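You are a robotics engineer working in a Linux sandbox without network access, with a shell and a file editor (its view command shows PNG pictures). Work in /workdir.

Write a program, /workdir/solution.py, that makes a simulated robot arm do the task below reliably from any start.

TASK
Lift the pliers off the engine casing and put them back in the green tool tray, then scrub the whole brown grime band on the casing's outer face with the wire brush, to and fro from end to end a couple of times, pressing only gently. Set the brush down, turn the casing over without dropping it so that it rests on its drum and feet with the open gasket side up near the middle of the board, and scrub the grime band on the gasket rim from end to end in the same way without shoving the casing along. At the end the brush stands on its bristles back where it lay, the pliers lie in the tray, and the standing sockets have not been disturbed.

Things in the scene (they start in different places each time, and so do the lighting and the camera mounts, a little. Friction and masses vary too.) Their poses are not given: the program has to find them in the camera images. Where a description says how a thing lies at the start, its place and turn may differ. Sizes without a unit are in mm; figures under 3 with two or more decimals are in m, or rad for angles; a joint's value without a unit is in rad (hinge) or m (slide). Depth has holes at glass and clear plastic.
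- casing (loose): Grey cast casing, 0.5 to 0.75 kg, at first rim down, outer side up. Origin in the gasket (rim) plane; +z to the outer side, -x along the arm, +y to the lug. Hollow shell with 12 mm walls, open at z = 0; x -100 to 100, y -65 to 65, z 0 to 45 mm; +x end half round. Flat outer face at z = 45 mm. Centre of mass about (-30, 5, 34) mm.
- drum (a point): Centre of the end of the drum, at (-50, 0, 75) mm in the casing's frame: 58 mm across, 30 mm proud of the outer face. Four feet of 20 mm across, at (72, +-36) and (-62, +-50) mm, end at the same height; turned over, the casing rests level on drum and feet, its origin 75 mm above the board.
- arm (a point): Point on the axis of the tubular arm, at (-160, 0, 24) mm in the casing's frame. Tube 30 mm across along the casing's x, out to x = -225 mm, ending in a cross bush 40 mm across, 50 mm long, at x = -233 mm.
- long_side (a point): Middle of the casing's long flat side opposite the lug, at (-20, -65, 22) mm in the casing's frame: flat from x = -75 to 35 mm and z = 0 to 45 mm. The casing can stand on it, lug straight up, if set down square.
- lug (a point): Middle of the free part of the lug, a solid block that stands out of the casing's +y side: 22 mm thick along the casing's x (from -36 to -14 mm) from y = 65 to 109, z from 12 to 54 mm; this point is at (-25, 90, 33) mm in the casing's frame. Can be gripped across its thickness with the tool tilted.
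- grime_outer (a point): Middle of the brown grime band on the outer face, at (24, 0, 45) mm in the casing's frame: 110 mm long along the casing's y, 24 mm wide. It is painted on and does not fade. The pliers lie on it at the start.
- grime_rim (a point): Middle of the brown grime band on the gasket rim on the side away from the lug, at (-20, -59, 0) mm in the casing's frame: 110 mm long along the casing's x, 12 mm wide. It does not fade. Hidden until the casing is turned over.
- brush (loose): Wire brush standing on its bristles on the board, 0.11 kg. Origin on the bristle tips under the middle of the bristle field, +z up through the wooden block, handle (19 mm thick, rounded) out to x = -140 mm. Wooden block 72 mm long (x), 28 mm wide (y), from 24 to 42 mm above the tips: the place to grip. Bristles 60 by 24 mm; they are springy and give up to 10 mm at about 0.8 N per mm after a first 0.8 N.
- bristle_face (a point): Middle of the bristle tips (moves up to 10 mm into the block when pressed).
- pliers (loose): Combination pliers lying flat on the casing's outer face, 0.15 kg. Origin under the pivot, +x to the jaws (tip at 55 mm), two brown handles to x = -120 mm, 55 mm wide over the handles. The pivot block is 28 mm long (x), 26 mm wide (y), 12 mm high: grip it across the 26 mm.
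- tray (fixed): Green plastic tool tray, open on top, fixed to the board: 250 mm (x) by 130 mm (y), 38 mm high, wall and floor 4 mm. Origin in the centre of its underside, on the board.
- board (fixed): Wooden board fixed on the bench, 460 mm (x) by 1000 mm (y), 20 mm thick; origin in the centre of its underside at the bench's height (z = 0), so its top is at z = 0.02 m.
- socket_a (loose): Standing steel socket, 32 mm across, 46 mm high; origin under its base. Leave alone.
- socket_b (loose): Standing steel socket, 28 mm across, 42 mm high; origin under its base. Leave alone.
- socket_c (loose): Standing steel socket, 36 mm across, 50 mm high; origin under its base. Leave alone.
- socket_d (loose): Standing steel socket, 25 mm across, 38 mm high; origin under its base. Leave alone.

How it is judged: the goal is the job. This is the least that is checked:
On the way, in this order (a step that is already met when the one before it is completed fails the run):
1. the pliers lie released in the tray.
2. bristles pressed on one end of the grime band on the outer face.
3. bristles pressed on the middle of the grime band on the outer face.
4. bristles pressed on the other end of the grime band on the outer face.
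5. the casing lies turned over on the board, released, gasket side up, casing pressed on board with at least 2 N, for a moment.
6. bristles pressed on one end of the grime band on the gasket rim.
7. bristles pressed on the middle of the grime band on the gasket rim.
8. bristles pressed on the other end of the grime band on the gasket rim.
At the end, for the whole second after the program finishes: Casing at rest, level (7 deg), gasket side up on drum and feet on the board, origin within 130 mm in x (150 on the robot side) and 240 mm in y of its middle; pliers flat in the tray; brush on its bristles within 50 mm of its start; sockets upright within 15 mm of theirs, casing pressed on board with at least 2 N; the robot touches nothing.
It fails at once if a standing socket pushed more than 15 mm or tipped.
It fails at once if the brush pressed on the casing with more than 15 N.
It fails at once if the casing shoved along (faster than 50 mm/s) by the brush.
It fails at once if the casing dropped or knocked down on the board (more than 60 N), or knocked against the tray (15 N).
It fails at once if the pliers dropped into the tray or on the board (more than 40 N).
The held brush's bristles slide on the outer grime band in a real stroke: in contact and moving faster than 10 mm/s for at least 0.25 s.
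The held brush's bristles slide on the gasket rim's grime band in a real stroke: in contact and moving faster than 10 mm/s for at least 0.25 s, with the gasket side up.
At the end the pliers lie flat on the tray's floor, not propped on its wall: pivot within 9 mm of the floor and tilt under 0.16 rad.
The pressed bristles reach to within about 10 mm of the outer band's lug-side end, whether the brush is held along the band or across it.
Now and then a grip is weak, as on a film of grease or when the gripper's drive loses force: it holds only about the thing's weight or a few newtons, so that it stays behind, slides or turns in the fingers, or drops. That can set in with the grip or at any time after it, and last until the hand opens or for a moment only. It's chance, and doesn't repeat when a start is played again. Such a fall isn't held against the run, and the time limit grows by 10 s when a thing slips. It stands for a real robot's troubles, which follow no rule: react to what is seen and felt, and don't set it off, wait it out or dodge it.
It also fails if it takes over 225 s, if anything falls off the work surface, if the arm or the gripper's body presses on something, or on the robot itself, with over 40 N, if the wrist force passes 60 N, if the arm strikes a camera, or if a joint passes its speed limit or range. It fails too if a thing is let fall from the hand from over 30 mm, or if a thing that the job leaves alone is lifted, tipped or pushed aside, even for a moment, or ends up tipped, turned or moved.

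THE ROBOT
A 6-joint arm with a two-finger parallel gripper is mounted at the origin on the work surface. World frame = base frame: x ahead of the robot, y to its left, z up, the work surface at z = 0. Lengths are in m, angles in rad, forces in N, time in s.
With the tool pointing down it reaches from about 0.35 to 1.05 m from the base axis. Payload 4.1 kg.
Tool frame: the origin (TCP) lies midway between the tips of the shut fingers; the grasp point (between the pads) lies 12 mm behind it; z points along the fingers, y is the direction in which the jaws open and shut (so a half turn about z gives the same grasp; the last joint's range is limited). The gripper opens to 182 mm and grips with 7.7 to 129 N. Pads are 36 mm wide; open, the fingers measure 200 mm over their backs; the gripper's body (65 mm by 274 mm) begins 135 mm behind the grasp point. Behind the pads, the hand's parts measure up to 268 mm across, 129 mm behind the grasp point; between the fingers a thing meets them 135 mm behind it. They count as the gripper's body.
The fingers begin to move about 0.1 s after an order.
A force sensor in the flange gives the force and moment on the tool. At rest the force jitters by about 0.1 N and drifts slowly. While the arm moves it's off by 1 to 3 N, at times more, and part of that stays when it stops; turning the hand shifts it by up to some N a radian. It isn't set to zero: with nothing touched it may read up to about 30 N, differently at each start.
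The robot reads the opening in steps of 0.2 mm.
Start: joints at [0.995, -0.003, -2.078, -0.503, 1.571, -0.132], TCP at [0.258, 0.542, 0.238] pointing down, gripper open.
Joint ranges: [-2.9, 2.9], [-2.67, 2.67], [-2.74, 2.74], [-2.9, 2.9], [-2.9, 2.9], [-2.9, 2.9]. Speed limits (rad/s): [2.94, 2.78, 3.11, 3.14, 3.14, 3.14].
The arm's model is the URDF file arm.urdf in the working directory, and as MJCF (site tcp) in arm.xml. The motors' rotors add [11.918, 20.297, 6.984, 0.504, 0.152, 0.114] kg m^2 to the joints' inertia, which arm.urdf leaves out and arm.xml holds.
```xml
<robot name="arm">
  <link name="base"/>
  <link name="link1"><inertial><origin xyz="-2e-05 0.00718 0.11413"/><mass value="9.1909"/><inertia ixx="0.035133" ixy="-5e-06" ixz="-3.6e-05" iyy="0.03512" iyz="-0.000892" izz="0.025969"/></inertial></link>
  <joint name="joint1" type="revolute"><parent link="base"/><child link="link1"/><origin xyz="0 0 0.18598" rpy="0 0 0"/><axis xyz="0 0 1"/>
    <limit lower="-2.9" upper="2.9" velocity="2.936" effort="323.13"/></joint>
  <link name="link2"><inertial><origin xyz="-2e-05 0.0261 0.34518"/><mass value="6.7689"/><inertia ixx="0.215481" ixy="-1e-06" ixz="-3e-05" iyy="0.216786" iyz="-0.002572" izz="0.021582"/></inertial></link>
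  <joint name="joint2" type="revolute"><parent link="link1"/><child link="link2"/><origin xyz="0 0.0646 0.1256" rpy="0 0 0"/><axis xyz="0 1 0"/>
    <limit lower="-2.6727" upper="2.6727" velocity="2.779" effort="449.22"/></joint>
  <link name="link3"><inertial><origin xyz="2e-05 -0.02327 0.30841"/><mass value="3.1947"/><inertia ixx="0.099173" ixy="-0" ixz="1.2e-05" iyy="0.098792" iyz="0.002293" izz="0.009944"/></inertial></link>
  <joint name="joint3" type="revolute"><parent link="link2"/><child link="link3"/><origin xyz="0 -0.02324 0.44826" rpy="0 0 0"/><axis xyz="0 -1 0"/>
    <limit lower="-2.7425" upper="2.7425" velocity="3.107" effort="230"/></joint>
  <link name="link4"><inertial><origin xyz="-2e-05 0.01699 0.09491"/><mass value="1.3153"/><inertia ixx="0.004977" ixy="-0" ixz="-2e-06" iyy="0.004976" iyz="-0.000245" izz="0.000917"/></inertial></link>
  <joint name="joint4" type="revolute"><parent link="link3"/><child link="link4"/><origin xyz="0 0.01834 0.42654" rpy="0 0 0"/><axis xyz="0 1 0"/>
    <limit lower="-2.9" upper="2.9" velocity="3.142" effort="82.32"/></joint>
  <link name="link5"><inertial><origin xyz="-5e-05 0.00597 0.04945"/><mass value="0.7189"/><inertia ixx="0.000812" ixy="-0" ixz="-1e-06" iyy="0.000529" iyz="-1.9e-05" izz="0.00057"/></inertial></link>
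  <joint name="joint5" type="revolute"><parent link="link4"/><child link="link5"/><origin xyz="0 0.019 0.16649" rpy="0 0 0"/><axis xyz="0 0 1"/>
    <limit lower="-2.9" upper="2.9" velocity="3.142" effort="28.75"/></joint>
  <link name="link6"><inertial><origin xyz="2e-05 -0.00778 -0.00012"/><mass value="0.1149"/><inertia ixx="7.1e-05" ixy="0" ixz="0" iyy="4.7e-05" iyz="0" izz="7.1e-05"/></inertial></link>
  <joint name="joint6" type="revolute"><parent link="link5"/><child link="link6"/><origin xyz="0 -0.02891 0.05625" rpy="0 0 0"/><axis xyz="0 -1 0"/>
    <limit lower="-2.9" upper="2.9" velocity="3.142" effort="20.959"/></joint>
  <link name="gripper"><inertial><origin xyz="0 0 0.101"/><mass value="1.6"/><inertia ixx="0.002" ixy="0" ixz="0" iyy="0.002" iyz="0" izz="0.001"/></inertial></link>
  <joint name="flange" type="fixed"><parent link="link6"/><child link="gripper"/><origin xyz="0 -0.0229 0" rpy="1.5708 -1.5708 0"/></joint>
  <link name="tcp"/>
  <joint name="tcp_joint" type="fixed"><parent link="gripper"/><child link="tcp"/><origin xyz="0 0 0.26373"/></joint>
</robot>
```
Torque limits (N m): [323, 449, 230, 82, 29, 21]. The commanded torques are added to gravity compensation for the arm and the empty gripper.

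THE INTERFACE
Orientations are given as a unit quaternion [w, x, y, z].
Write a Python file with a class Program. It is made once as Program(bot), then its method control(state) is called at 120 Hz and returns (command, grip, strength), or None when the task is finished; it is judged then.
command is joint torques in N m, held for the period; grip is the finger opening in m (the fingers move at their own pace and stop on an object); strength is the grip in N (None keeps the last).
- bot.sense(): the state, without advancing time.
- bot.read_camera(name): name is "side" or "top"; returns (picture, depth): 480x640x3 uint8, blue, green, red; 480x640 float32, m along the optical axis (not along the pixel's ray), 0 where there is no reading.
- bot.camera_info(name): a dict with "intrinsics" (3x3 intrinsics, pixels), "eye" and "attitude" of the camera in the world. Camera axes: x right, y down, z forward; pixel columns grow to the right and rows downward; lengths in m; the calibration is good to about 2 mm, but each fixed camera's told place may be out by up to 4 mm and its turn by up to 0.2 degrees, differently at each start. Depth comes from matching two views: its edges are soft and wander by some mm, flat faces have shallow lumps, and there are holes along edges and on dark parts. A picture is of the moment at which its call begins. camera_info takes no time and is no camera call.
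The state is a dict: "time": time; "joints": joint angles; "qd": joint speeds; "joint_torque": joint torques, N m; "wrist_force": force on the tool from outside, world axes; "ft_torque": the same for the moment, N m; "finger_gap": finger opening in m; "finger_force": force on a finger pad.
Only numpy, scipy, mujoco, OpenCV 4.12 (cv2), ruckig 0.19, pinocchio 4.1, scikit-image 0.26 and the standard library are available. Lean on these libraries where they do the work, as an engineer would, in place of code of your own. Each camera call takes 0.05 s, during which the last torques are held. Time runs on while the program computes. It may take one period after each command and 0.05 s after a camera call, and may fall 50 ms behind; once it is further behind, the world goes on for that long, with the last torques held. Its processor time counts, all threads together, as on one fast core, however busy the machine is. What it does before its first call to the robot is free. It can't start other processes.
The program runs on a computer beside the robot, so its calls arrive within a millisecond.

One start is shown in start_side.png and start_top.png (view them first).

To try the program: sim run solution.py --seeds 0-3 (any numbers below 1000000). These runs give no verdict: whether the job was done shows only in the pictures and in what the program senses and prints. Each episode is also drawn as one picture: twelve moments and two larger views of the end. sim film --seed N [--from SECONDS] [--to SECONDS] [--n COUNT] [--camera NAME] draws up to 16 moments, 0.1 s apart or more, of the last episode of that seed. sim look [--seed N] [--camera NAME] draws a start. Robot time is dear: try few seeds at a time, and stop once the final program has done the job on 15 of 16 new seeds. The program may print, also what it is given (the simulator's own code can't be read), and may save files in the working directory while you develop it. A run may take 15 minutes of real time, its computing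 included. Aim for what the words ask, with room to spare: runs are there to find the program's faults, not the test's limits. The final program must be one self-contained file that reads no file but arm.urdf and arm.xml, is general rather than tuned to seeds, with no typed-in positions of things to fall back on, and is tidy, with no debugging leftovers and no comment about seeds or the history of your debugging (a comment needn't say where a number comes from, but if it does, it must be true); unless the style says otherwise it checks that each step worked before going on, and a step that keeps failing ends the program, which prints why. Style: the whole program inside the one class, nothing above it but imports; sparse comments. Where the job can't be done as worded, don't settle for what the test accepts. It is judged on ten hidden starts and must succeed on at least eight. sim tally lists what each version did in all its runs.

View /workdir/start_side.png

View /workdir/start_top.png

```bash
cd /workdir; ls -la; cat arm.xml; sim --help; sim run --help; nproc; python -V
```

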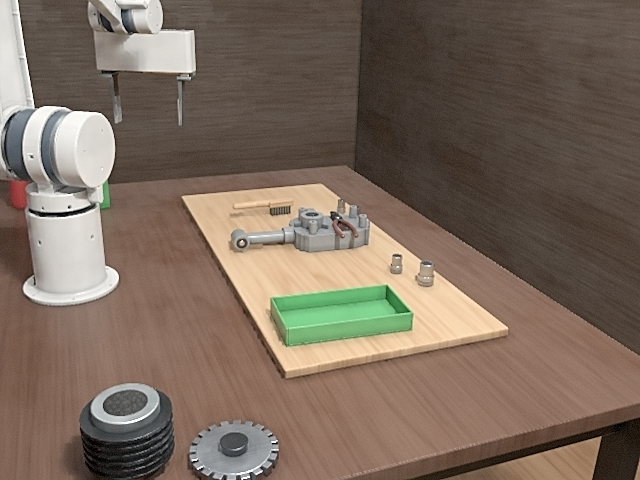

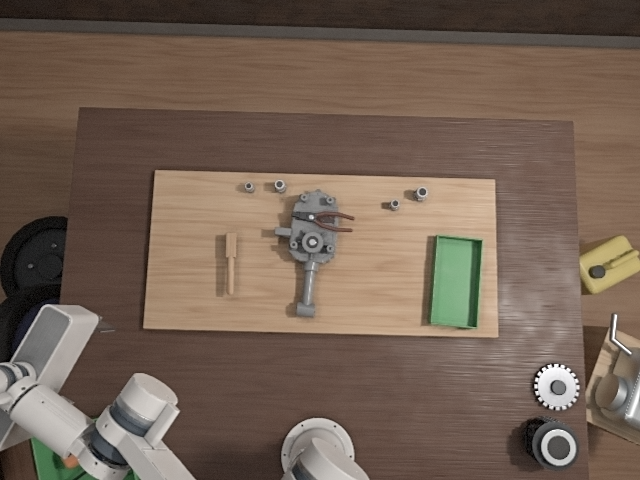

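```text
total 836
drwxr-xr-x  3 agent agent   4096 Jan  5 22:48 .
drwxr-xr-x 23 root  root    4096 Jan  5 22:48 ..
-rw-r--r--  1 agent agent   3058 Jan  1  1970 arm.urdf
-rw-r--r--  1 agent agent   2097 Jan  1  1970 arm.xml
drwxr-xr-x  2 agent agent   4096 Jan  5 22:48 pics
-rw-r--r--  1 agent agent 446947 Jan  1  1970 start_side.png
-rw-r--r--  1 agent agent 384438 Jan  1  1970 start_top.png
<mujoco model="arm">
  <compiler angle="radian" eulerseq="XYZ"/>
  <worldbody>
    <body name="link1" pos="0 0 0.18598" euler="0 0 0">
      <joint name="joint1" axis="0 0 1" range="-2.9 2.9" armature="11.9"/>
      <inertial pos="-2e-05 0.00718 0.11413" mass="9.1909" fullinertia="0.035133 0.03512 0.025969 -5e-06 -3.6e-05 -0.000892"/>
      <body name="link2" pos="0 0.0646 0.1256" euler="0 0 0">
        <joint name="joint2" axis="0 1 0" range="-2.6727 2.6727" armature="20.3"/>
        <inertial pos="-2e-05 0.0261 0.34518" mass="6.7689" fullinertia="0.215481 0.216786 0.021582 -1e-06 -3e-05 -0.002572"/>
        <body name="link3" pos="0 -0.02324 0.44826" euler="0 0 0">
          <joint name="joint3" axis="0 -1 0" range="-2.7425 2.7425" armature="6.98"/>
          <inertial pos="2e-05 -0.02327 0.30841" mass="3.1947" fullinertia="0.099173 0.098792 0.009944 -0 1.2e-05 0.002293"/>
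          <body name="link4" pos="0 0.01834 0.42654" euler="0 0 0">
            <joint name="joint4" axis="0 1 0" range="-2.9 2.9" armature="0.504"/>
            <inertial pos="-2e-05 0.01699 0.09491" mass="1.3153" fullinertia="0.004977 0.004976 0.000917 -0 -2e-06 -0.000245"/>
            <body name="link5" pos="0 0.019 0.16649" euler="0 0 0">
              <joint name="joint5" axis="0 0 1" range="-2.9 2.9" armature="0.152"/>
              <inertial pos="-5e-05 0.00597 0.04945" mass="0.7189" fullinertia="0.000812 0.000529 0.00057 -0 -1e-06 -1.9e-05"/>
              <body name="link6" pos="0 -0.02891 0.05625" euler="0 0 0">
                <joint name="joint6" axis="0 -1 0" range="-2.9 2.9" armature="0.114"/>
                <inertial pos="2e-05 -0.00778 -0.00012" mass="0.1149" fullinertia="7.1e-05 4.7e-05 7.1e-05 0 0 0"/>
                <body name="gripper" pos="0 -0.0229 0" euler="1.5708 -1.5708 0">
                  <inertial pos="0 0 0.101" mass="1.6" diaginertia="0.002 0.002 0.001"/>
                  <site name="tcp" pos="0 0 0.26373"/>
                </body>
              </body>
            </body>
          </body>
        </body>
      </body>
    </body>
  </worldbody>
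</mujoco>usage: sim [-h] {run,look,film,tally} ...

positional arguments:
  {run,look,film,tally}

options:
  -h, --help            show this help message and exit
usage: sim run [-h] [--seeds SEEDS] [--film] program

positional arguments:
  program

options:
  -h, --help     show this help message and exit
  --seeds SEEDS
  --film
4
Python 3.13.15
```

```bash
cd /workdir; sim look --help; sim film --help; sim tally; for s in 0 1 2 3 4 5 6 7; do sim look --seed $s --camera top; done; ls pics
```

```text
usage: sim look [-h] [--seed SEED] [--camera CAMERA]

options:
  -h, --help       show this help message and exit
  --seed SEED
  --camera CAMERA
usage: sim film [-h] [--seed SEED] [--from START] [--to STOP] [--n N]
                [--camera CAMERA]

options:
  -h, --help       show this help message and exit
  --seed SEED
  --from START
  --to STOP
  --n N
  --camera CAMERA
no runs yet
picture: /workdir/pics/look_1.png
picture: /workdir/pics/look_2.png
picture: /workdir/pics/look_3.png
picture: /workdir/pics/look_4.png
picture: /workdir/pics/look_5.png
picture: /workdir/pics/look_6.png
picture: /workdir/pics/look_7.png
picture: /workdir/pics/look_8.png
look_1.png
look_2.png
look_3.png
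look_4.png
look_5.png
look_6.png
look_7.png
look_8.png
```

```bash
cd /workdir; mkdir -p data; cat > cap.py <<'E'
import numpy as np, pickle, time
class Program:
    def __init__(s,bot):
        d={}
        for n in ('top','side'):
            d[n]=[bot.read_camera(n) for _ in range(3)]
            d[n+'_i']=bot.camera_info(n)
        d['s']=bot.sense()
        k=abs(hash(tuple(np.round(d['top_i']['eye'],6))))%100000
        pickle.dump(d,open(f'data/cap_{k}.pkl','wb'))
        print(k,d['top_i'],d['side_i'],d['s'])
    def control(s,st): return None
E
sim run cap.py --seeds 0-7; ls data
python -c "
import cv2,numpy as np
I=[cv2.imread(f'pics/look_{i}.png') for i in range(1,9)];print(I[0].shape)
I=[cv2.resize(i[140:360,120:520],None,fx=2,fy=2,interpolation=cv2.INTER_CUBIC) for i in I]
cv2.imwrite('m.png',np.vstack([np.hstack(I[k:k+2]) for k in (0,2,4,6)]))"
```

View /workdir/m.png

```text
seed 0: ran (1.6 s)
  peaks (forces smoothed over 0.04 s; joint_speed as a share of its limit): {'wrist_N': 0.06, 'joint_speed': 0.0}
  printed:
    44763 {'intrinsics': array([[494.36455989,   0.        , 326.79456275],
           [  0.        , 494.36455989, 242.67730649],
           [  0.        ,   0.        ,   1.        ]]), 'eye': array([ 0.3744173 , -0.01743745,  1.42765105]), 'attitude': array([-0.05180426,  0.70959285, -0.70080301,  0.05166659])} {'intrinsics': array([[650.33454697,   0.        , 311.21201637],
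           [  0.        , 650.33454697, 230.8793965 ],
           [  0.        ,   0.        ,   1.        ]]), 'eye': array([ 0.00364141, -1.41644186,  0.65124168]), 'attitude': array([-0.55895749,  0.80581898, -0.16400155,  0.10642266])} {'time': 0.3, 'joints': array([ 0.99452888, -0.00293609, -2.07833951, -0.50315716,  1.5707808 ,
           -0.13149992]), 'qd': array([-5.37183480e-05,  1.93195652e-03, -5.37114289e-04, -6.54296720e-04,
           -5.37403530e-04,  2.49089224e-04]), 'joint_torque': array([-5.85132455e-03, -2.85751236e+01,  2.87978732e+01, -6.44916326e+00,
            5.44399857e-02, -7.50023606e-03]), 'wrist_force': array([  5.85704741,  11.24317072, -18.93988816]), 'ft_torque': array([ 0.27559665, -0.32628445, -0.1347034 ]), 'finger_force': 0.0, 'finger_gap': 0.182223}
seed 1: ran (1.6 s)
  peaks (forces smoothed over 0.04 s; joint_speed as a share of its limit): {'wrist_N': 0.06, 'joint_speed': 0.0}
  printed:
    32459 {'intrinsics': array([[494.36455989,   0.        , 326.79456275],
           [  0.        , 494.36455989, 242.67730649],
           [  0.        ,   0.        ,   1.        ]]), 'eye': array([0.37625041, 0.00248356, 1.41112675]), 'attitude': array([-0.04531305,  0.71063671, -0.69944747,  0.0609543 ])} {'intrinsics': array([[650.33454697,   0.        , 311.21201637],
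           [  0.        , 650.33454697, 230.8793965 ],
           [  0.        ,   0.        ,   1.        ]]), 'eye': array([ 0.0200638 , -1.41879914,  0.64682384]), 'attitude': array([-0.56331615,  0.80558893, -0.15223723,  0.10259245])} {'time': 0.3, 'joints': array([ 0.99449387, -0.00292572, -2.07833585, -0.50317428,  1.57078513,
           -0.13147044]), 'qd': array([-0.00188625,  0.00099164,  0.00154929, -0.00014798,  0.00060166,
            0.00017011]), 'joint_torque': array([ 3.08012149e-02, -2.85501164e+01,  2.87562819e+01, -6.55938395e+00,
            2.72854542e-03, -4.48081012e-02]), 'wrist_force': array([  1.41655733, -11.0033319 ,  -4.89768242]), 'ft_torque': array([-0.1196526 ,  0.05285941, -0.15371746]), 'finger_force': 0.0, 'finger_gap': 0.182223}
seed 2: ran (1.6 s)
  peaks (forces smoothed over 0.04 s; joint_speed as a share of its limit): {'wrist_N': 0.06, 'joint_speed': 0.0}
  printed:
    33788 {'intrinsics': array([[494.36455989,   0.        , 326.79456275],
           [  0.        , 494.36455989, 242.67730649],
           [  0.        ,   0.        ,   1.        ]]), 'eye': array([ 0.37231607, -0.02521865,  1.41013837]), 'attitude': array([-0.06018423,  0.705479  , -0.70492097,  0.04199604])} {'intrinsics': array([[650.33454697,   0.        , 311.21201637],
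           [  0.        , 650.33454697, 230.8793965 ],
           [  0.        ,   0.        ,   1.        ]]), 'eye': array([ 0.00450966, -1.40912118,  0.65459249]), 'attitude': array([-0.56296163,  0.80498335, -0.14623416,  0.11701102])} {'time': 0.3, 'joints': array([ 0.99444674, -0.00295181, -2.07834268, -0.50316407,  1.57079102,
           -0.13149913]), 'qd': array([ 1.06327200e-03,  2.79849847e-04,  6.02110239e-04, -8.64838181e-04,
           -1.09701013e-03, -3.16444665e-05]), 'joint_torque': array([-3.02205011e-02, -2.85486293e+01,  2.87318759e+01, -6.50459697e+00,
           -8.46323220e-03, -1.53088976e-02]), 'wrist_force': array([ -0.3204811 ,  -4.19622504, -16.22458181]), 'ft_torque': array([ 0.14879186,  0.19992187, -0.07693724]), 'finger_force': 0.0, 'finger_gap': 0.182223}
seed 3: ran (1.6 s)
  peaks (forces smoothed over 0.04 s; joint_speed as a share of its limit): {'wrist_N': 0.06, 'joint_speed': 0.0}
  printed:
    2842 {'intrinsics': array([[494.36455989,   0.        , 326.79456275],
           [  0.        , 494.36455989, 242.67730649],
           [  0.        ,   0.        ,   1.        ]]), 'eye': array([ 0.40195212, -0.03015492,  1.44250181]), 'attitude': array([-0.04186616,  0.71076061, -0.70122261,  0.03678912])} {'intrinsics': array([[650.33454697,   0.        , 311.21201637],
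           [  0.        , 650.33454697, 230.8793965 ],
           [  0.        ,   0.        ,   1.        ]]), 'eye': array([ 0.02035923, -1.40845744,  0.64464567]), 'attitude': array([-0.55863425,  0.80954806, -0.14432909,  0.10829968])} {'time': 0.3, 'joints': array([ 0.99450485, -0.00295523, -2.07835248, -0.50315028,  1.57079321,
           -0.13152216]), 'qd': array([-1.18602274e-03,  1.13724262e-03, -1.04939349e-04, -1.23812687e-05,
            1.46897289e-03, -1.22720192e-03]), 'joint_torque': array([ 2.35731961e-02, -2.85881601e+01,  2.88255448e+01, -6.53015738e+00,
            1.98132727e-02,  3.77950937e-02]), 'wrist_force': array([5.28891174, 0.16316037, 0.6082172 ]), 'ft_torque': array([ 0.01405984, -0.07068161, -0.04140567]), 'finger_force': 0.0, 'finger_gap': 0.182223}
seed 4: ran (1.6 s)
  peaks (forces smoothed over 0.04 s; joint_speed as a share of its limit): {'wrist_N': 0.06, 'joint_speed': 0.0}
  printed:
    97808 {'intrinsics': array([[494.36455989,   0.        , 326.79456275],
           [  0.        , 494.36455989, 242.67730649],
           [  0.        ,   0.        ,   1.        ]]), 'eye': array([ 0.39128483, -0.02514553,  1.43508957]), 'attitude': array([ 0.05174926, -0.69564623,  0.71470544, -0.05093605])} {'intrinsics': array([[650.33454697,   0.        , 311.21201637],
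           [  0.        , 650.33454697, 230.8793965 ],
           [  0.        ,   0.        ,   1.        ]]), 'eye': array([-0.00227778, -1.40802353,  0.64655742]), 'attitude': array([-0.55770136,  0.80480252, -0.17173006,  0.10849366])} {'time': 0.3, 'joints': array([ 0.99449656, -0.0029541 , -2.0783425 , -0.50315234,  1.57078219,
           -0.13149711]), 'qd': array([ 4.76449591e-05, -1.35841126e-03,  2.16020939e-04, -1.91213914e-04,
           -3.91540357e-04,  1.43021347e-03]), 'joint_torque': array([ 1.28908082e-02, -2.86368542e+01,  2.87658149e+01, -6.54316409e+00,
            5.58509480e-02, -4.79621683e-02]), 'wrist_force': array([-13.27811433,  -1.50125609,  -4.07773035]), 'ft_torque': array([ 0.01376356,  0.41814286, -0.15814467]), 'finger_force': 0.0, 'finger_gap': 0.182223}
seed 5: ran (1.6 s)
  peaks (forces smoothed over 0.04 s; joint_speed as a share of its limit): {'wrist_N': 0.06, 'joint_speed': 0.0}
  printed:
    58636 {'intrinsics': array([[494.36455989,   0.        , 326.79456275],
           [  0.        , 494.36455989, 242.67730649],
           [  0.        ,   0.        ,   1.        ]]), 'eye': array([ 0.37909198, -0.01709826,  1.44255903]), 'attitude': array([ 0.04694193, -0.70358656,  0.70725197, -0.0505674 ])} {'intrinsics': array([[650.33454697,   0.        , 311.21201637],
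           [  0.        , 650.33454697, 230.8793965 ],
           [  0.        ,   0.        ,   1.        ]]), 'eye': array([ 0.0102764 , -1.41908569,  0.66406163]), 'attitude': array([-0.5625093 ,  0.80572087, -0.15652299,  0.09948732])} {'time': 0.3, 'joints': array([ 0.99450723, -0.00295038, -2.07836535, -0.50313474,  1.5708034 ,
           -0.13149968]), 'qd': array([ 3.97661297e-05, -6.63576838e-04,  1.01023281e-03,  3.46238319e-04,
            9.70771938e-04, -4.40546213e-04]), 'joint_torque': array([-9.59477880e-02, -2.85843280e+01,  2.87577141e+01, -6.53239996e+00,
            2.64032042e-02,  5.11346075e-02]), 'wrist_force': array([  2.579172  , -13.20543364,  -2.70625309]), 'ft_torque': array([-0.80446686, -0.2418281 ,  0.55522818]), 'finger_force': 0.0, 'finger_gap': 0.182223}
seed 6: ran (1.6 s)
  peaks (forces smoothed over 0.04 s; joint_speed as a share of its limit): {'wrist_N': 0.06, 'joint_speed': 0.0}
  printed:
    9673 {'intrinsics': array([[494.36455989,   0.        , 326.79456275],
           [  0.        , 494.36455989, 242.67730649],
           [  0.        ,   0.        ,   1.        ]]), 'eye': array([ 0.37174608, -0.01341082,  1.4081708 ]), 'attitude': array([-0.0537999 ,  0.71125334, -0.69822311,  0.0608994 ])} {'intrinsics': array([[650.33454697,   0.        , 311.21201637],
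           [  0.        , 650.33454697, 230.8793965 ],
           [  0.        ,   0.        ,   1.        ]]), 'eye': array([ 0.0059913 , -1.39459663,  0.63621939]), 'attitude': array([-0.56077384,  0.80551942, -0.15688296,  0.10981305])} {'time': 0.3, 'joints': array([ 0.99453273, -0.00294871, -2.07834247, -0.503157  ,  1.57079313,
           -0.131489  ]), 'qd': array([ 3.78345980e-04,  2.36821705e-04, -6.64170668e-05,  2.95462321e-04,
            9.21443634e-04,  1.26222873e-03]), 'joint_torque': array([ 8.01768066e-03, -2.85652666e+01,  2.87813518e+01, -6.53641029e+00,
           -3.59471858e-02,  4.90311300e-02]), 'wrist_force': array([-6.11273011, 14.52739062,  1.56318318]), 'ft_torque': array([0.3932941 , 0.13510764, 0.06771303]), 'finger_force': 0.0, 'finger_gap': 0.182223}
seed 7: ran (1.6 s)
  peaks (forces smoothed over 0.04 s; joint_speed as a share of its limit): {'wrist_N': 0.06, 'joint_speed': 0.0}
  printed:
    30292 {'intrinsics': array([[494.36455989,   0.        , 326.79456275],
           [  0.        , 494.36455989, 242.67730649],
           [  0.        ,   0.        ,   1.        ]]), 'eye': array([ 0.36302579, -0.01700208,  1.41847845]), 'attitude': array([-0.06127168,  0.71422268, -0.69524929,  0.05253726])} {'intrinsics': array([[650.33454697,   0.        , 311.21201637],
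           [  0.        , 650.33454697, 230.8793965 ],
           [  0.        ,   0.        ,   1.        ]]), 'eye': array([-0.00250233, -1.42286734,  0.64315167]), 'attitude': array([-0.56093901,  0.80473722, -0.16713337,  0.09905486])} {'time': 0.3, 'joints': array([ 0.99449883, -0.0029285 , -2.07835799, -0.50313857,  1.5708126 ,
           -0.13148076]), 'qd': array([-0.00255989,  0.00074655,  0.00022976,  0.00061253, -0.00048692,
            0.0009376 ]), 'joint_torque': array([-1.87619381e-02, -2.85796355e+01,  2.87196611e+01, -6.48270042e+00,
            1.49684606e-02, -2.14763516e-02]), 'wrist_force': array([  3.07874473, -10.69023426,   1.14236222]), 'ft_torque': array([-0.21824368, -0.05859244,  0.00396939]), 'finger_force': 0.0, 'finger_gap': 0.182223}
8 run
cap_2842.pkl
cap_30292.pkl
cap_32459.pkl
cap_33788.pkl
cap_44763.pkl
cap_58636.pkl
cap_9673.pkl
cap_97808.pkl
(480, 640, 3)
```

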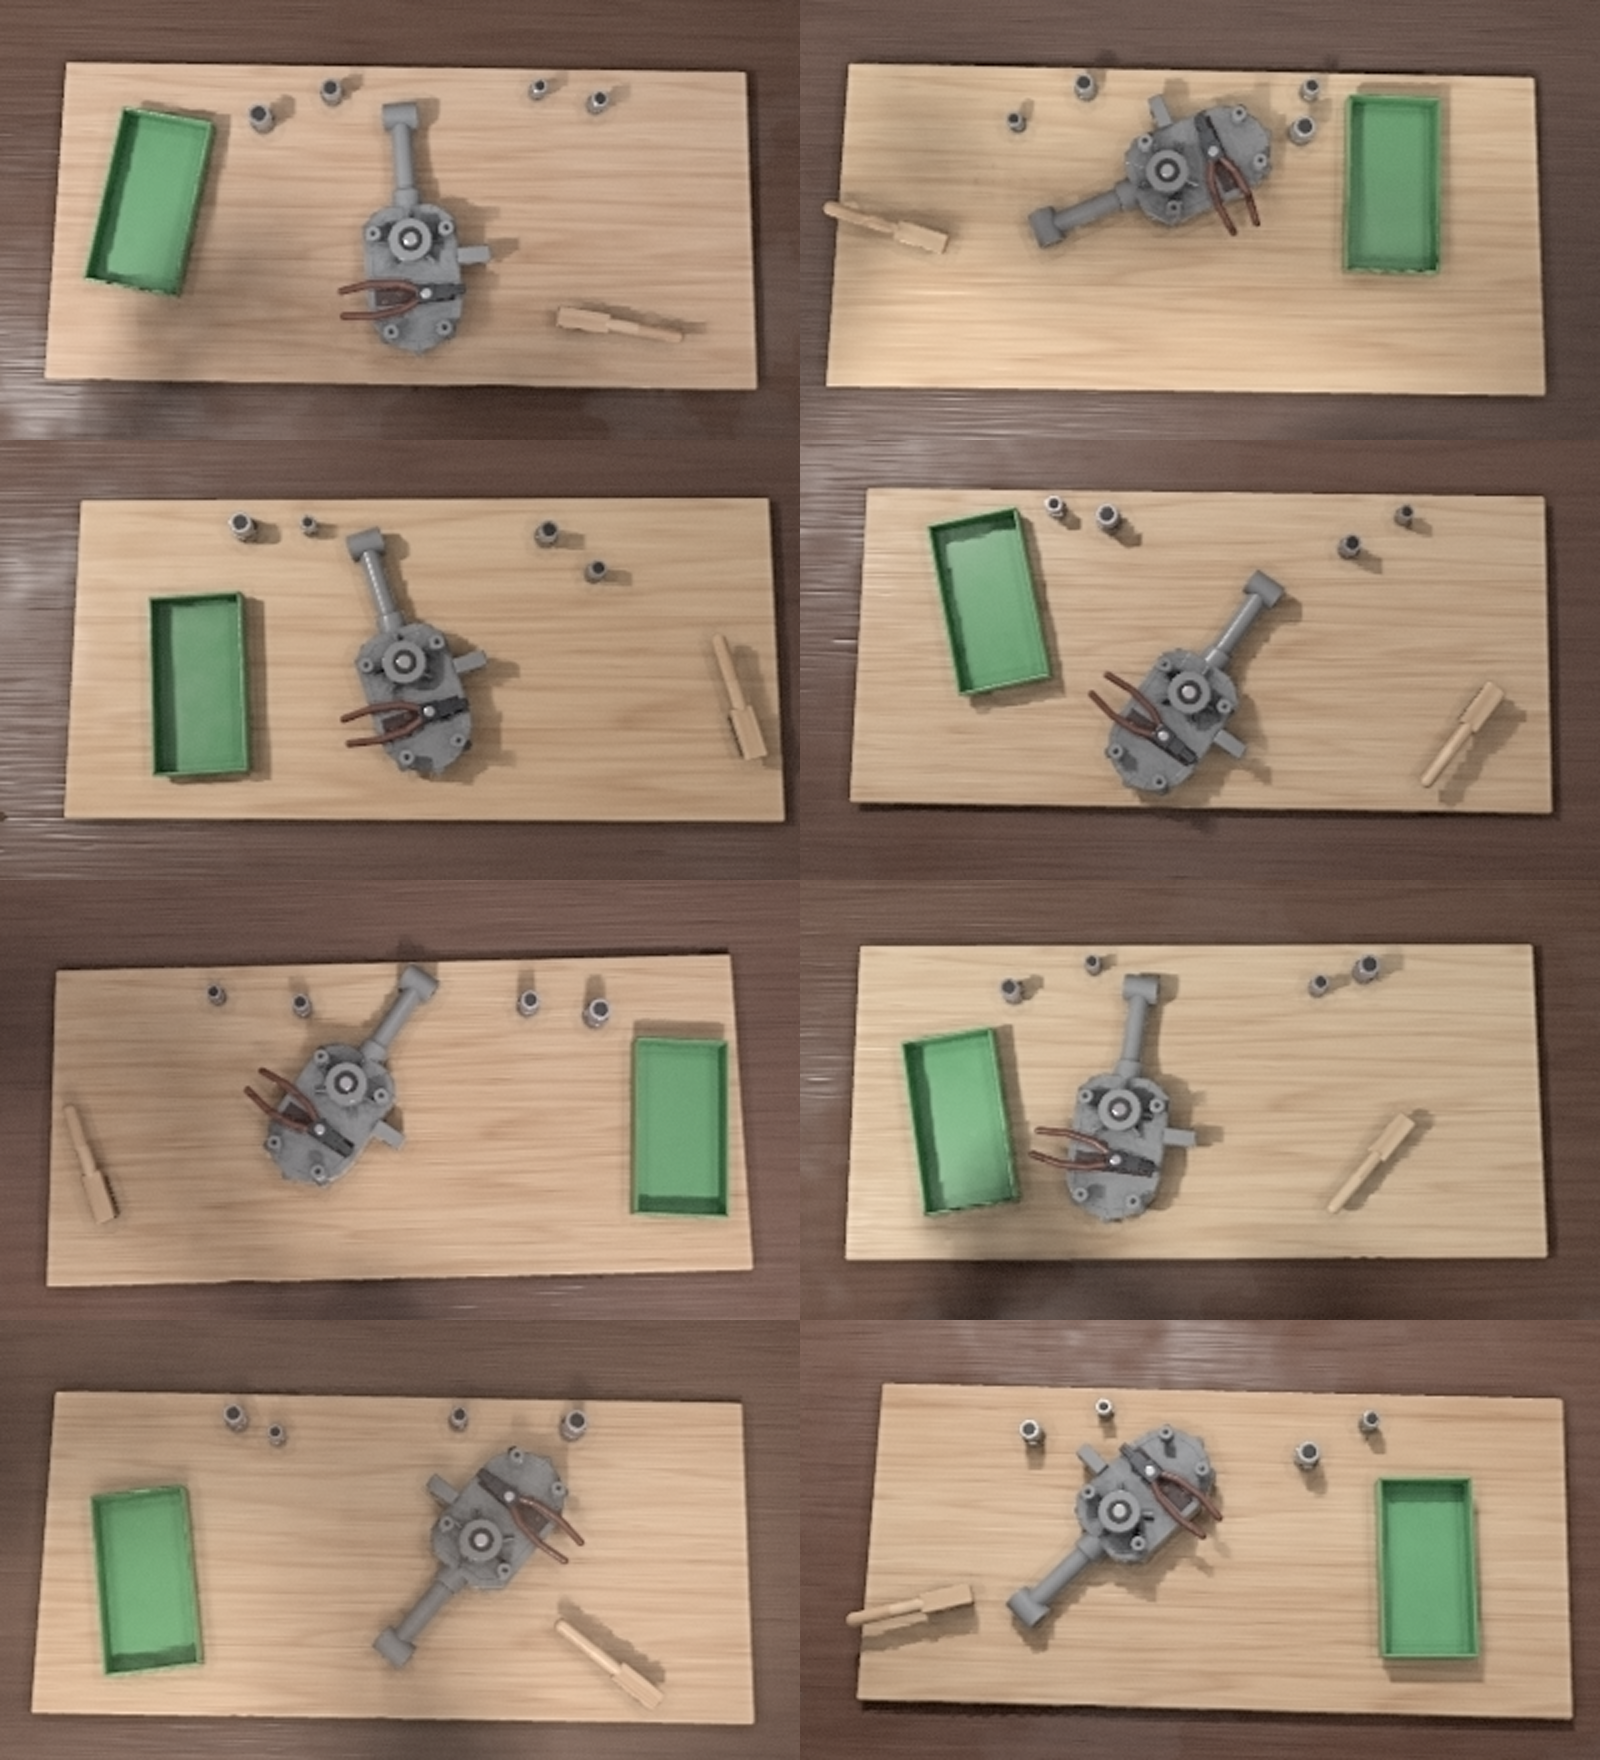

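```bash
cd /workdir; i=0; for k in 44763 32459 33788 2842 97808 58636 9673 30292; do mv data/cap_$k.pkl data/s$i.pkl; i=$((i+1)); done
cat > vis.py <<'E'
import numpy as np,pickle,cv2
from scipy.spatial.transform import Rotation as Ro
def cloud(d,i):
    K=i['intrinsics'];R=Ro.from_quat(i['attitude'],scalar_first=True).as_matrix()
    v,u=np.mgrid[:480,:640]
    r=np.stack([(u-K[0,2])/K[0,0],(v-K[1,2])/K[1,1],np.ones_like(u)],-1)@R.T
    return r*d[...,None]+i['eye']
if __name__=='__main__':
  rows=[]
  for s in (0,1):
    D=pickle.load(open(f'data/s{s}.pkl','rb'))
    ds=np.array([x[1] for x in D['top']])
    print('frame diff',np.std((ds[0]-ds[1])[(ds>0).all(0)]),np.median(np.abs(ds[0]-ds[1])),(ds==0).mean((1,2)),(ds==0).all(0).mean())
    P=cloud(ds[0],D['top_i'])
    z=P[...,2]; b=(abs(z-.02)<.008)&(ds[0]>0)&(abs(P[...,1])<.6)&(P[...,0]>.3)&(P[...,0]<.95)
    print(z[b].mean(),z[b].std(),np.percentile(P[b][:,:2],[.3,99.7],axis=0))
    im=cv2.applyColorMap(np.clip(z/.11*255,0,255).astype(np.uint8),cv2.COLORMAP_TURBO);im[ds[0]==0]=0
    rows.append(cv2.resize(im[160:345,125:510],None,fx=4,fy=4,interpolation=cv2.INTER_NEAREST))
  cv2.imwrite('m.png',np.vstack(rows))
  rows=[]
  for s in (0,1,3):
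    D=pickle.load(open(f'data/s{s}.pkl','rb'))
    c,d=D['side'][0];z=cloud(d,D['side_i'])[...,2]
    im=cv2.applyColorMap(np.clip(z/.11*255,0,255).astype(np.uint8),cv2.COLORMAP_TURBO);im[d==0]=0
    rows.append(np.hstack([cv2.resize(x[170:300,200:430],None,fx=4,fy=4,interpolation=cv2.INTER_CUBIC) for x in (c,im)]))
  cv2.imwrite('m2.png',np.vstack(rows))
E
python vis.py
```

View /workdir/m.png

View /workdir/m2.png

```text
frame diff 0.007412221 0.0038433075 [0.03045898 0.03026367 0.02983073] 0.015670572916666667
0.022953587360435738 0.003203172168036734 [[ 0.32709658 -0.50139273]
 [ 0.83530879  0.50131622]]
frame diff 0.0068007656 0.0036933422 [0.02723633 0.02755534 0.0287793 ] 0.01357421875
0.019125651132185503 0.003319937408889147 [[ 0.33096912 -0.48724076]
 [ 0.78690572  0.50165056]]
```

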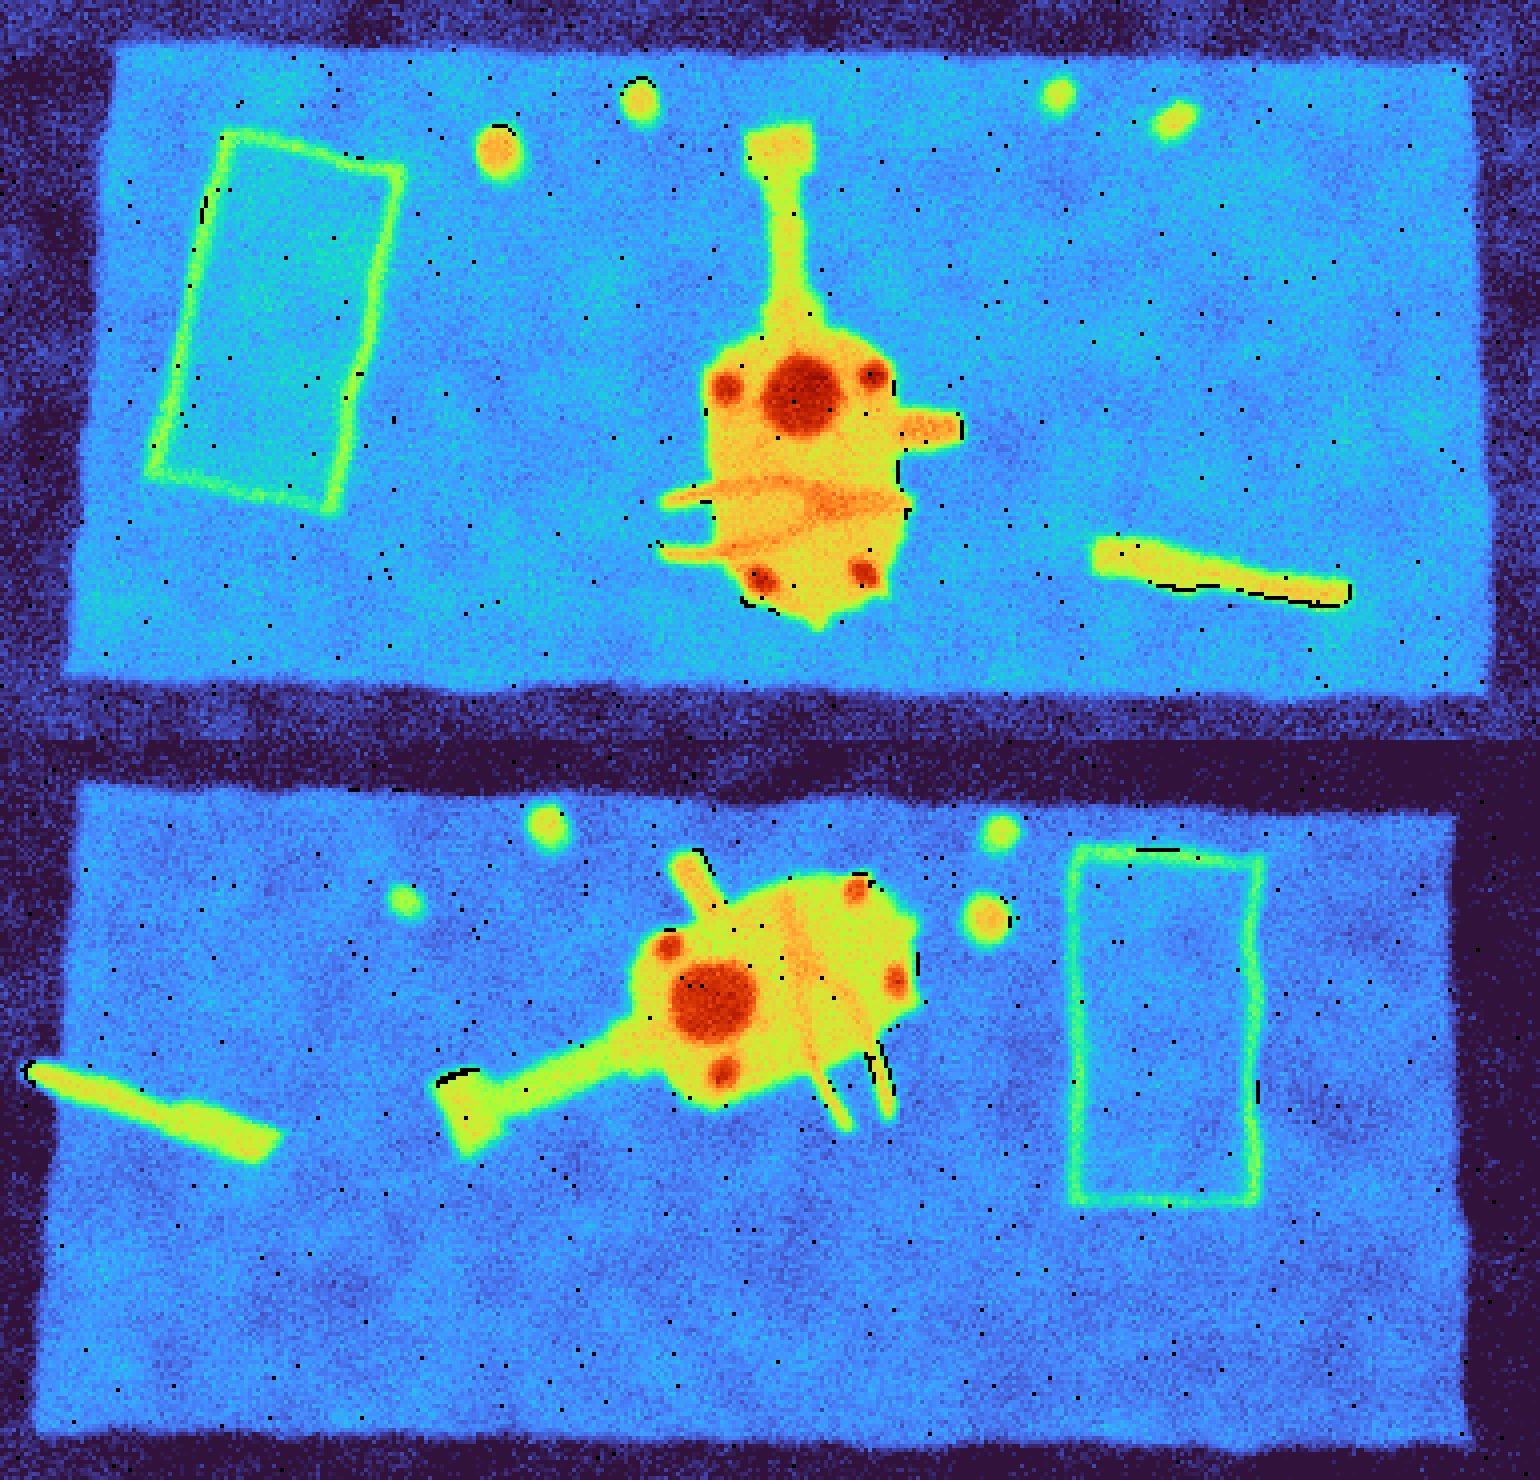

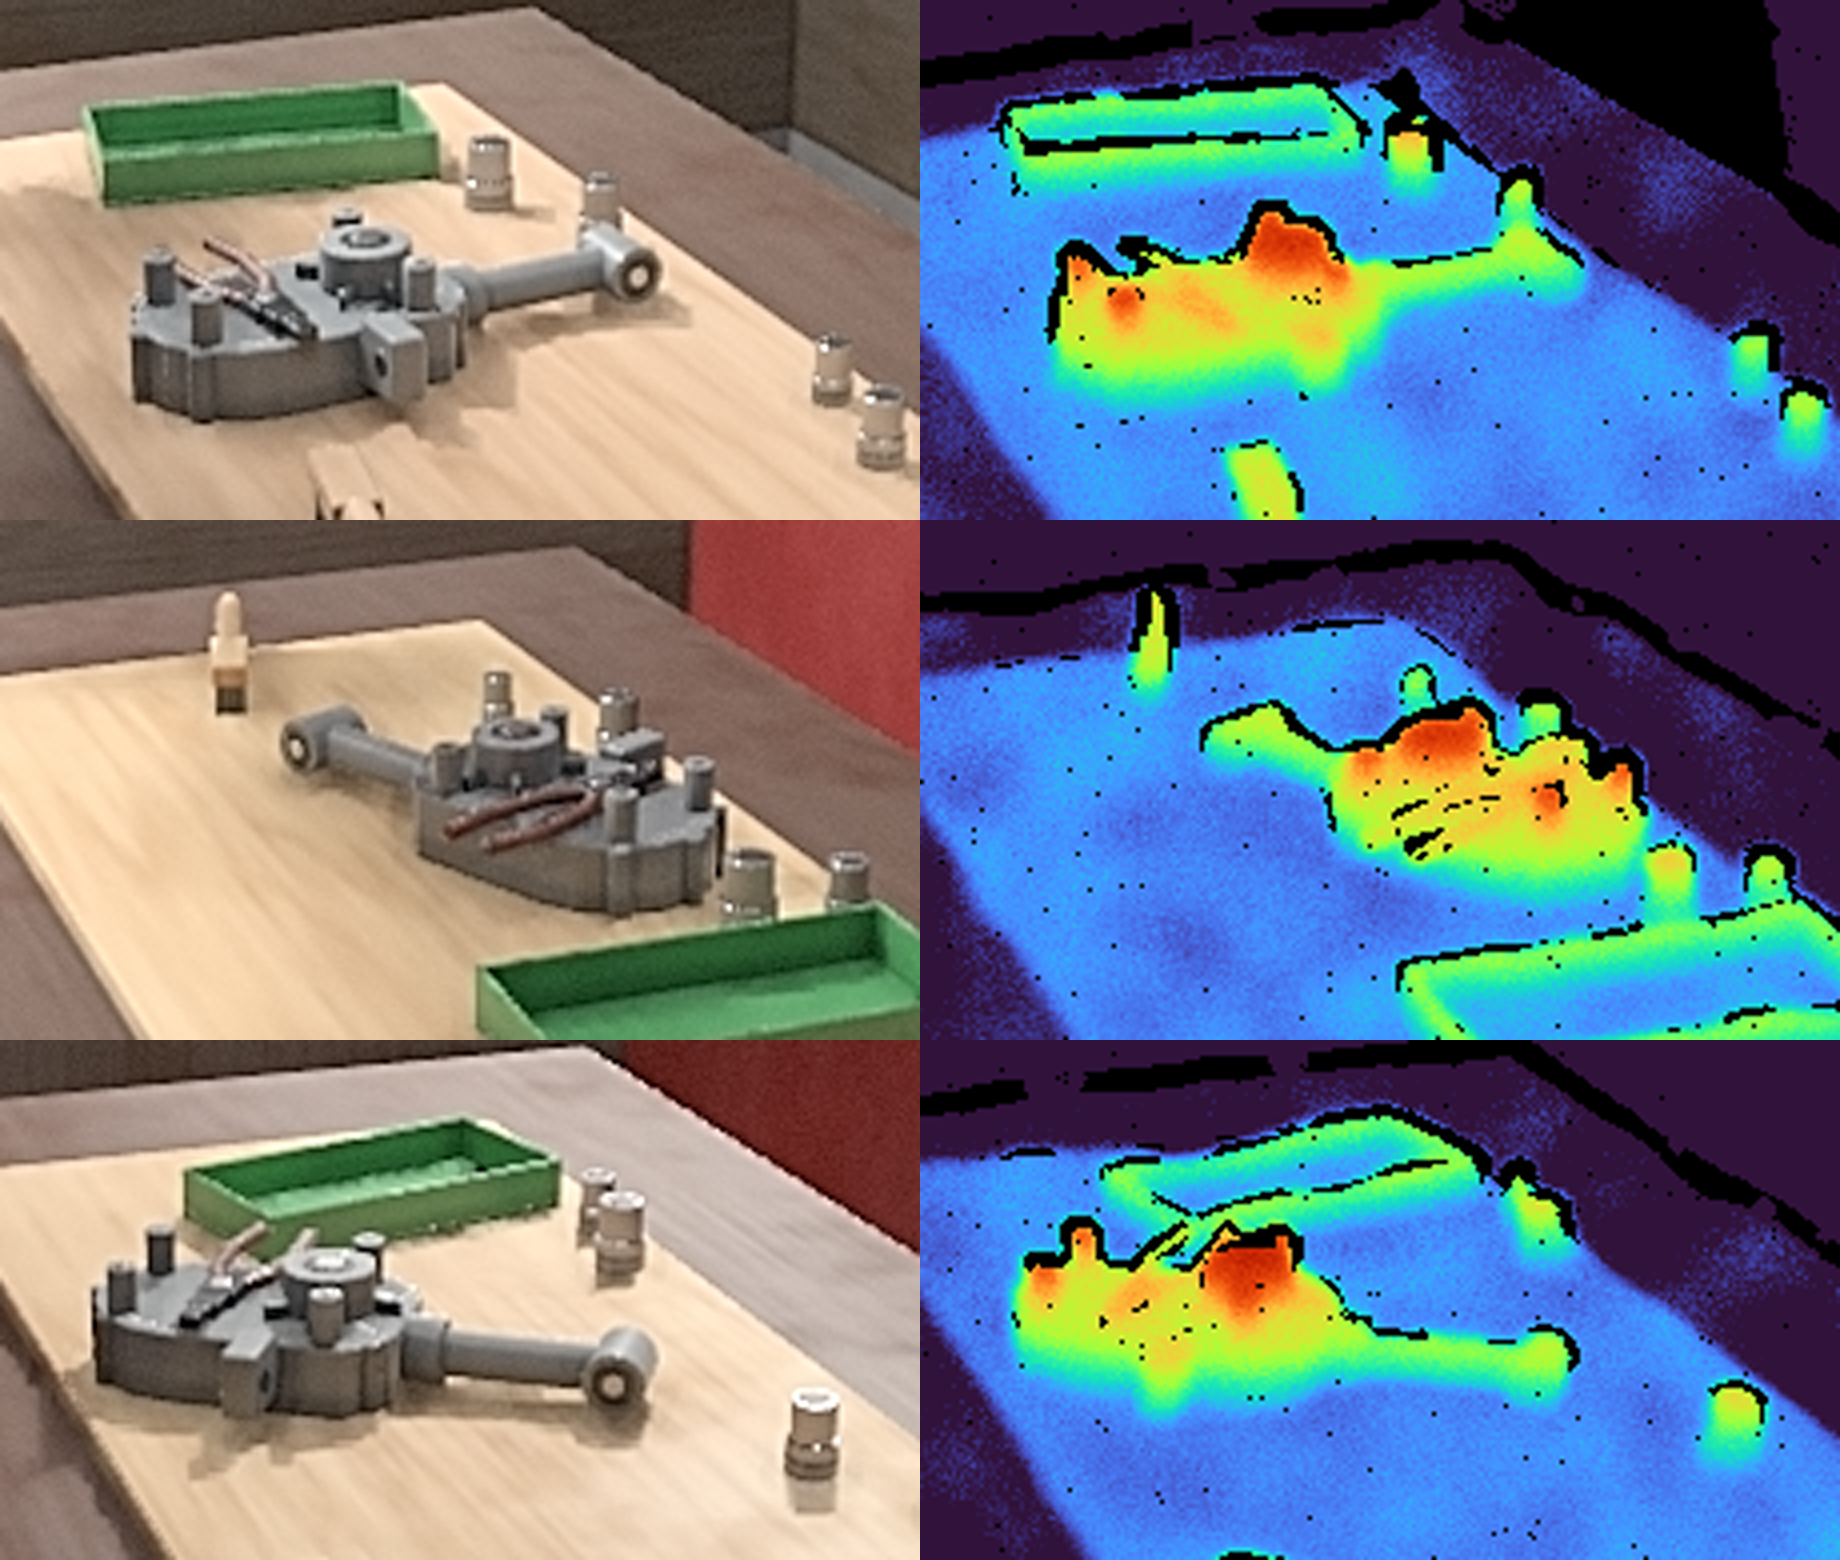

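```bash
cd /workdir; cat > exp1.py <<'E'
import numpy as np, pickle, mujoco, time
from scipy.spatial.transform import Rotation as Ro
class Program:
    def __init__(s,bot):
        s.m=mujoco.MjModel.from_xml_path('arm.xml');s.d=mujoco.MjData(s.m);s.bot=bot
        s.st=bot.sense();s.q=s.st['joints'].copy();s.v=np.zeros(6);s.a=np.zeros(6);s.I=np.zeros(6);s.g=.182;s.log=[];s.pics=[];s.limp=False
        s.gen=s.run()
    def fk(s,q):
        s.d.qpos[:]=q;mujoco.mj_kinematics(s.m,s.d);mujoco.mj_comPos(s.m,s.d);return s.d.site_xpos[0].copy(),s.d.site_xmat[0].reshape(3,3).copy()
    def ik(s,p,R):
        q=s.q.copy();J=np.zeros((6,6))
        for i in range(100):
            a,B=s.fk(q);e=np.r_[p-a,Ro.from_matrix(R@B.T).as_rotvec()]
            if abs(e).max()<1e-6:break
            mujoco.mj_jacSite(s.m,s.d,J[:3],J[3:],0);dq=np.linalg.solve(J,e);q+=dq*min(1,.2/abs(dq).max())
        return q
    def mv(s,q,T):
        q0=s.q.copy();n=int(T*120);D=q-q0
        for i in range(1,n+1):
            u=i/n;s.q=q0+D*(10*u**3-15*u**4+6*u**5);s.v=D*30*u*u*(1-u)**2/T;s.a=D*(60*u-180*u*u+120*u**3)/T/T;yield
        for i in range(60):yield
    def snap(s):
        d={'pose':s.fk(s.st['joints']),'gap':s.st['finger_gap']}
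        for n in('top','side'):
            d[n]=s.bot.read_camera(n);d[n+'_i']=s.bot.camera_info(n)
            for i in range(6):yield
        s.pics.append(d)
    def run(s):
        q0=s.q.copy();print(s.fk(q0))
        R=lambda y,t:Ro.from_euler('ZY',[y,np.pi+t]).as_matrix()
        yield from s.snap()
        s.g=.05
        yield from s.mv(s.ik(np.array([.5,0,.2]),R(0,0)),2);print(s.q);yield from s.snap()
        yield from s.mv(s.ik(np.array([.5,0,.18]),R(0,0)),2)
        yield from s.mv(s.ik(np.array([.6,0,.18]),R(0,0)),1.5)
        yield from s.mv(s.ik(np.array([.5,0,.18]),R(0,0)),1.5)
        yield from s.mv(s.ik(np.array([.55,0,.16]),R(1.57,.8)),2);print(s.q);yield from s.snap()
        yield from s.mv(s.ik(np.array([.55,0,.25]),R(1.57,0)),1.5)
        yield from s.mv(s.ik(np.array([.55,0,.16]),R(1.57,-.8)),2);print(s.q);yield from s.snap()
        yield from s.mv(s.ik(np.array([.4,-.6,.28]),R(-1.9,0)),3);print(s.q);yield from s.snap()
        s.limp=True
        for i in range(120):yield
        print(s.st['joints']-s.q)
        pickle.dump((s.log,s.pics),open('data/exp1.pkl','wb'))
    def control(s,st):
        s.st=st
        try:next(s.gen)
        except StopIteration:return None
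        e=s.q-st['joints'];w=32
        s.I+=e/120
        s.d.qpos[:]=st['joints'];s.d.qvel[:]=s.v;s.m.opt.gravity[:]=0
        s.d.qacc[:]=s.a+w*w*e+1.7*w*(s.v-st['qd'])+w*w*6*s.I
        mujoco.mj_inverse(s.m,s.d);tau=s.d.qfrc_inverse.copy()*(not s.limp)
        s.log.append(np.r_[st['time'],e,s.v,tau,st['wrist_force'],st['ft_torque'],s.fk(s.q)[0]-s.fk(st['joints'])[0],st['finger_gap'],st['qd'],s.a])
        return tau,s.g,30
E
sim run exp1.py --seeds 0; python -c "import matplotlib; print(matplotlib.__version__)"
```

```text
seed 0: stopped at 16.01 s: the program stopped with an error, or used up its computing time (16.01 s)
  peaks (forces smoothed over 0.04 s; joint_speed as a share of its limit): {'wrist_N': 1.7, 'joint_speed': 0.95}
  printed:
    Traceback (most recent call last):
    ValueError: expected 6 finite numbers
    (array([0.25789521, 0.54124007, 0.23778574]), array([[ 4.30251537e-01,  9.02708712e-01, -7.72724578e-04],
           [ 9.02707966e-01, -4.30252188e-01, -1.17562716e-03],
           [-1.39371532e-03, -1.91729238e-04, -9.99999010e-01]]))
    [-0.15805766 -0.18860182 -2.34669426 -0.58729553  1.57079995 -3.29965399]
    [ 0.25763645  0.19432799 -2.20689721 -0.57311733  0.80441453 -4.34975009]
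seed 0 drawn, picture: /workdir/pics/film_9_0.png
1 run
Traceback (most recent call last):
  File "<string>", line 1, in <module>
    import matplotlib; print(matplotlib.__version__)
    ^^^^^^^^^^^^^^^^^
ModuleNotFoundError: No module named 'matplotlib'
```

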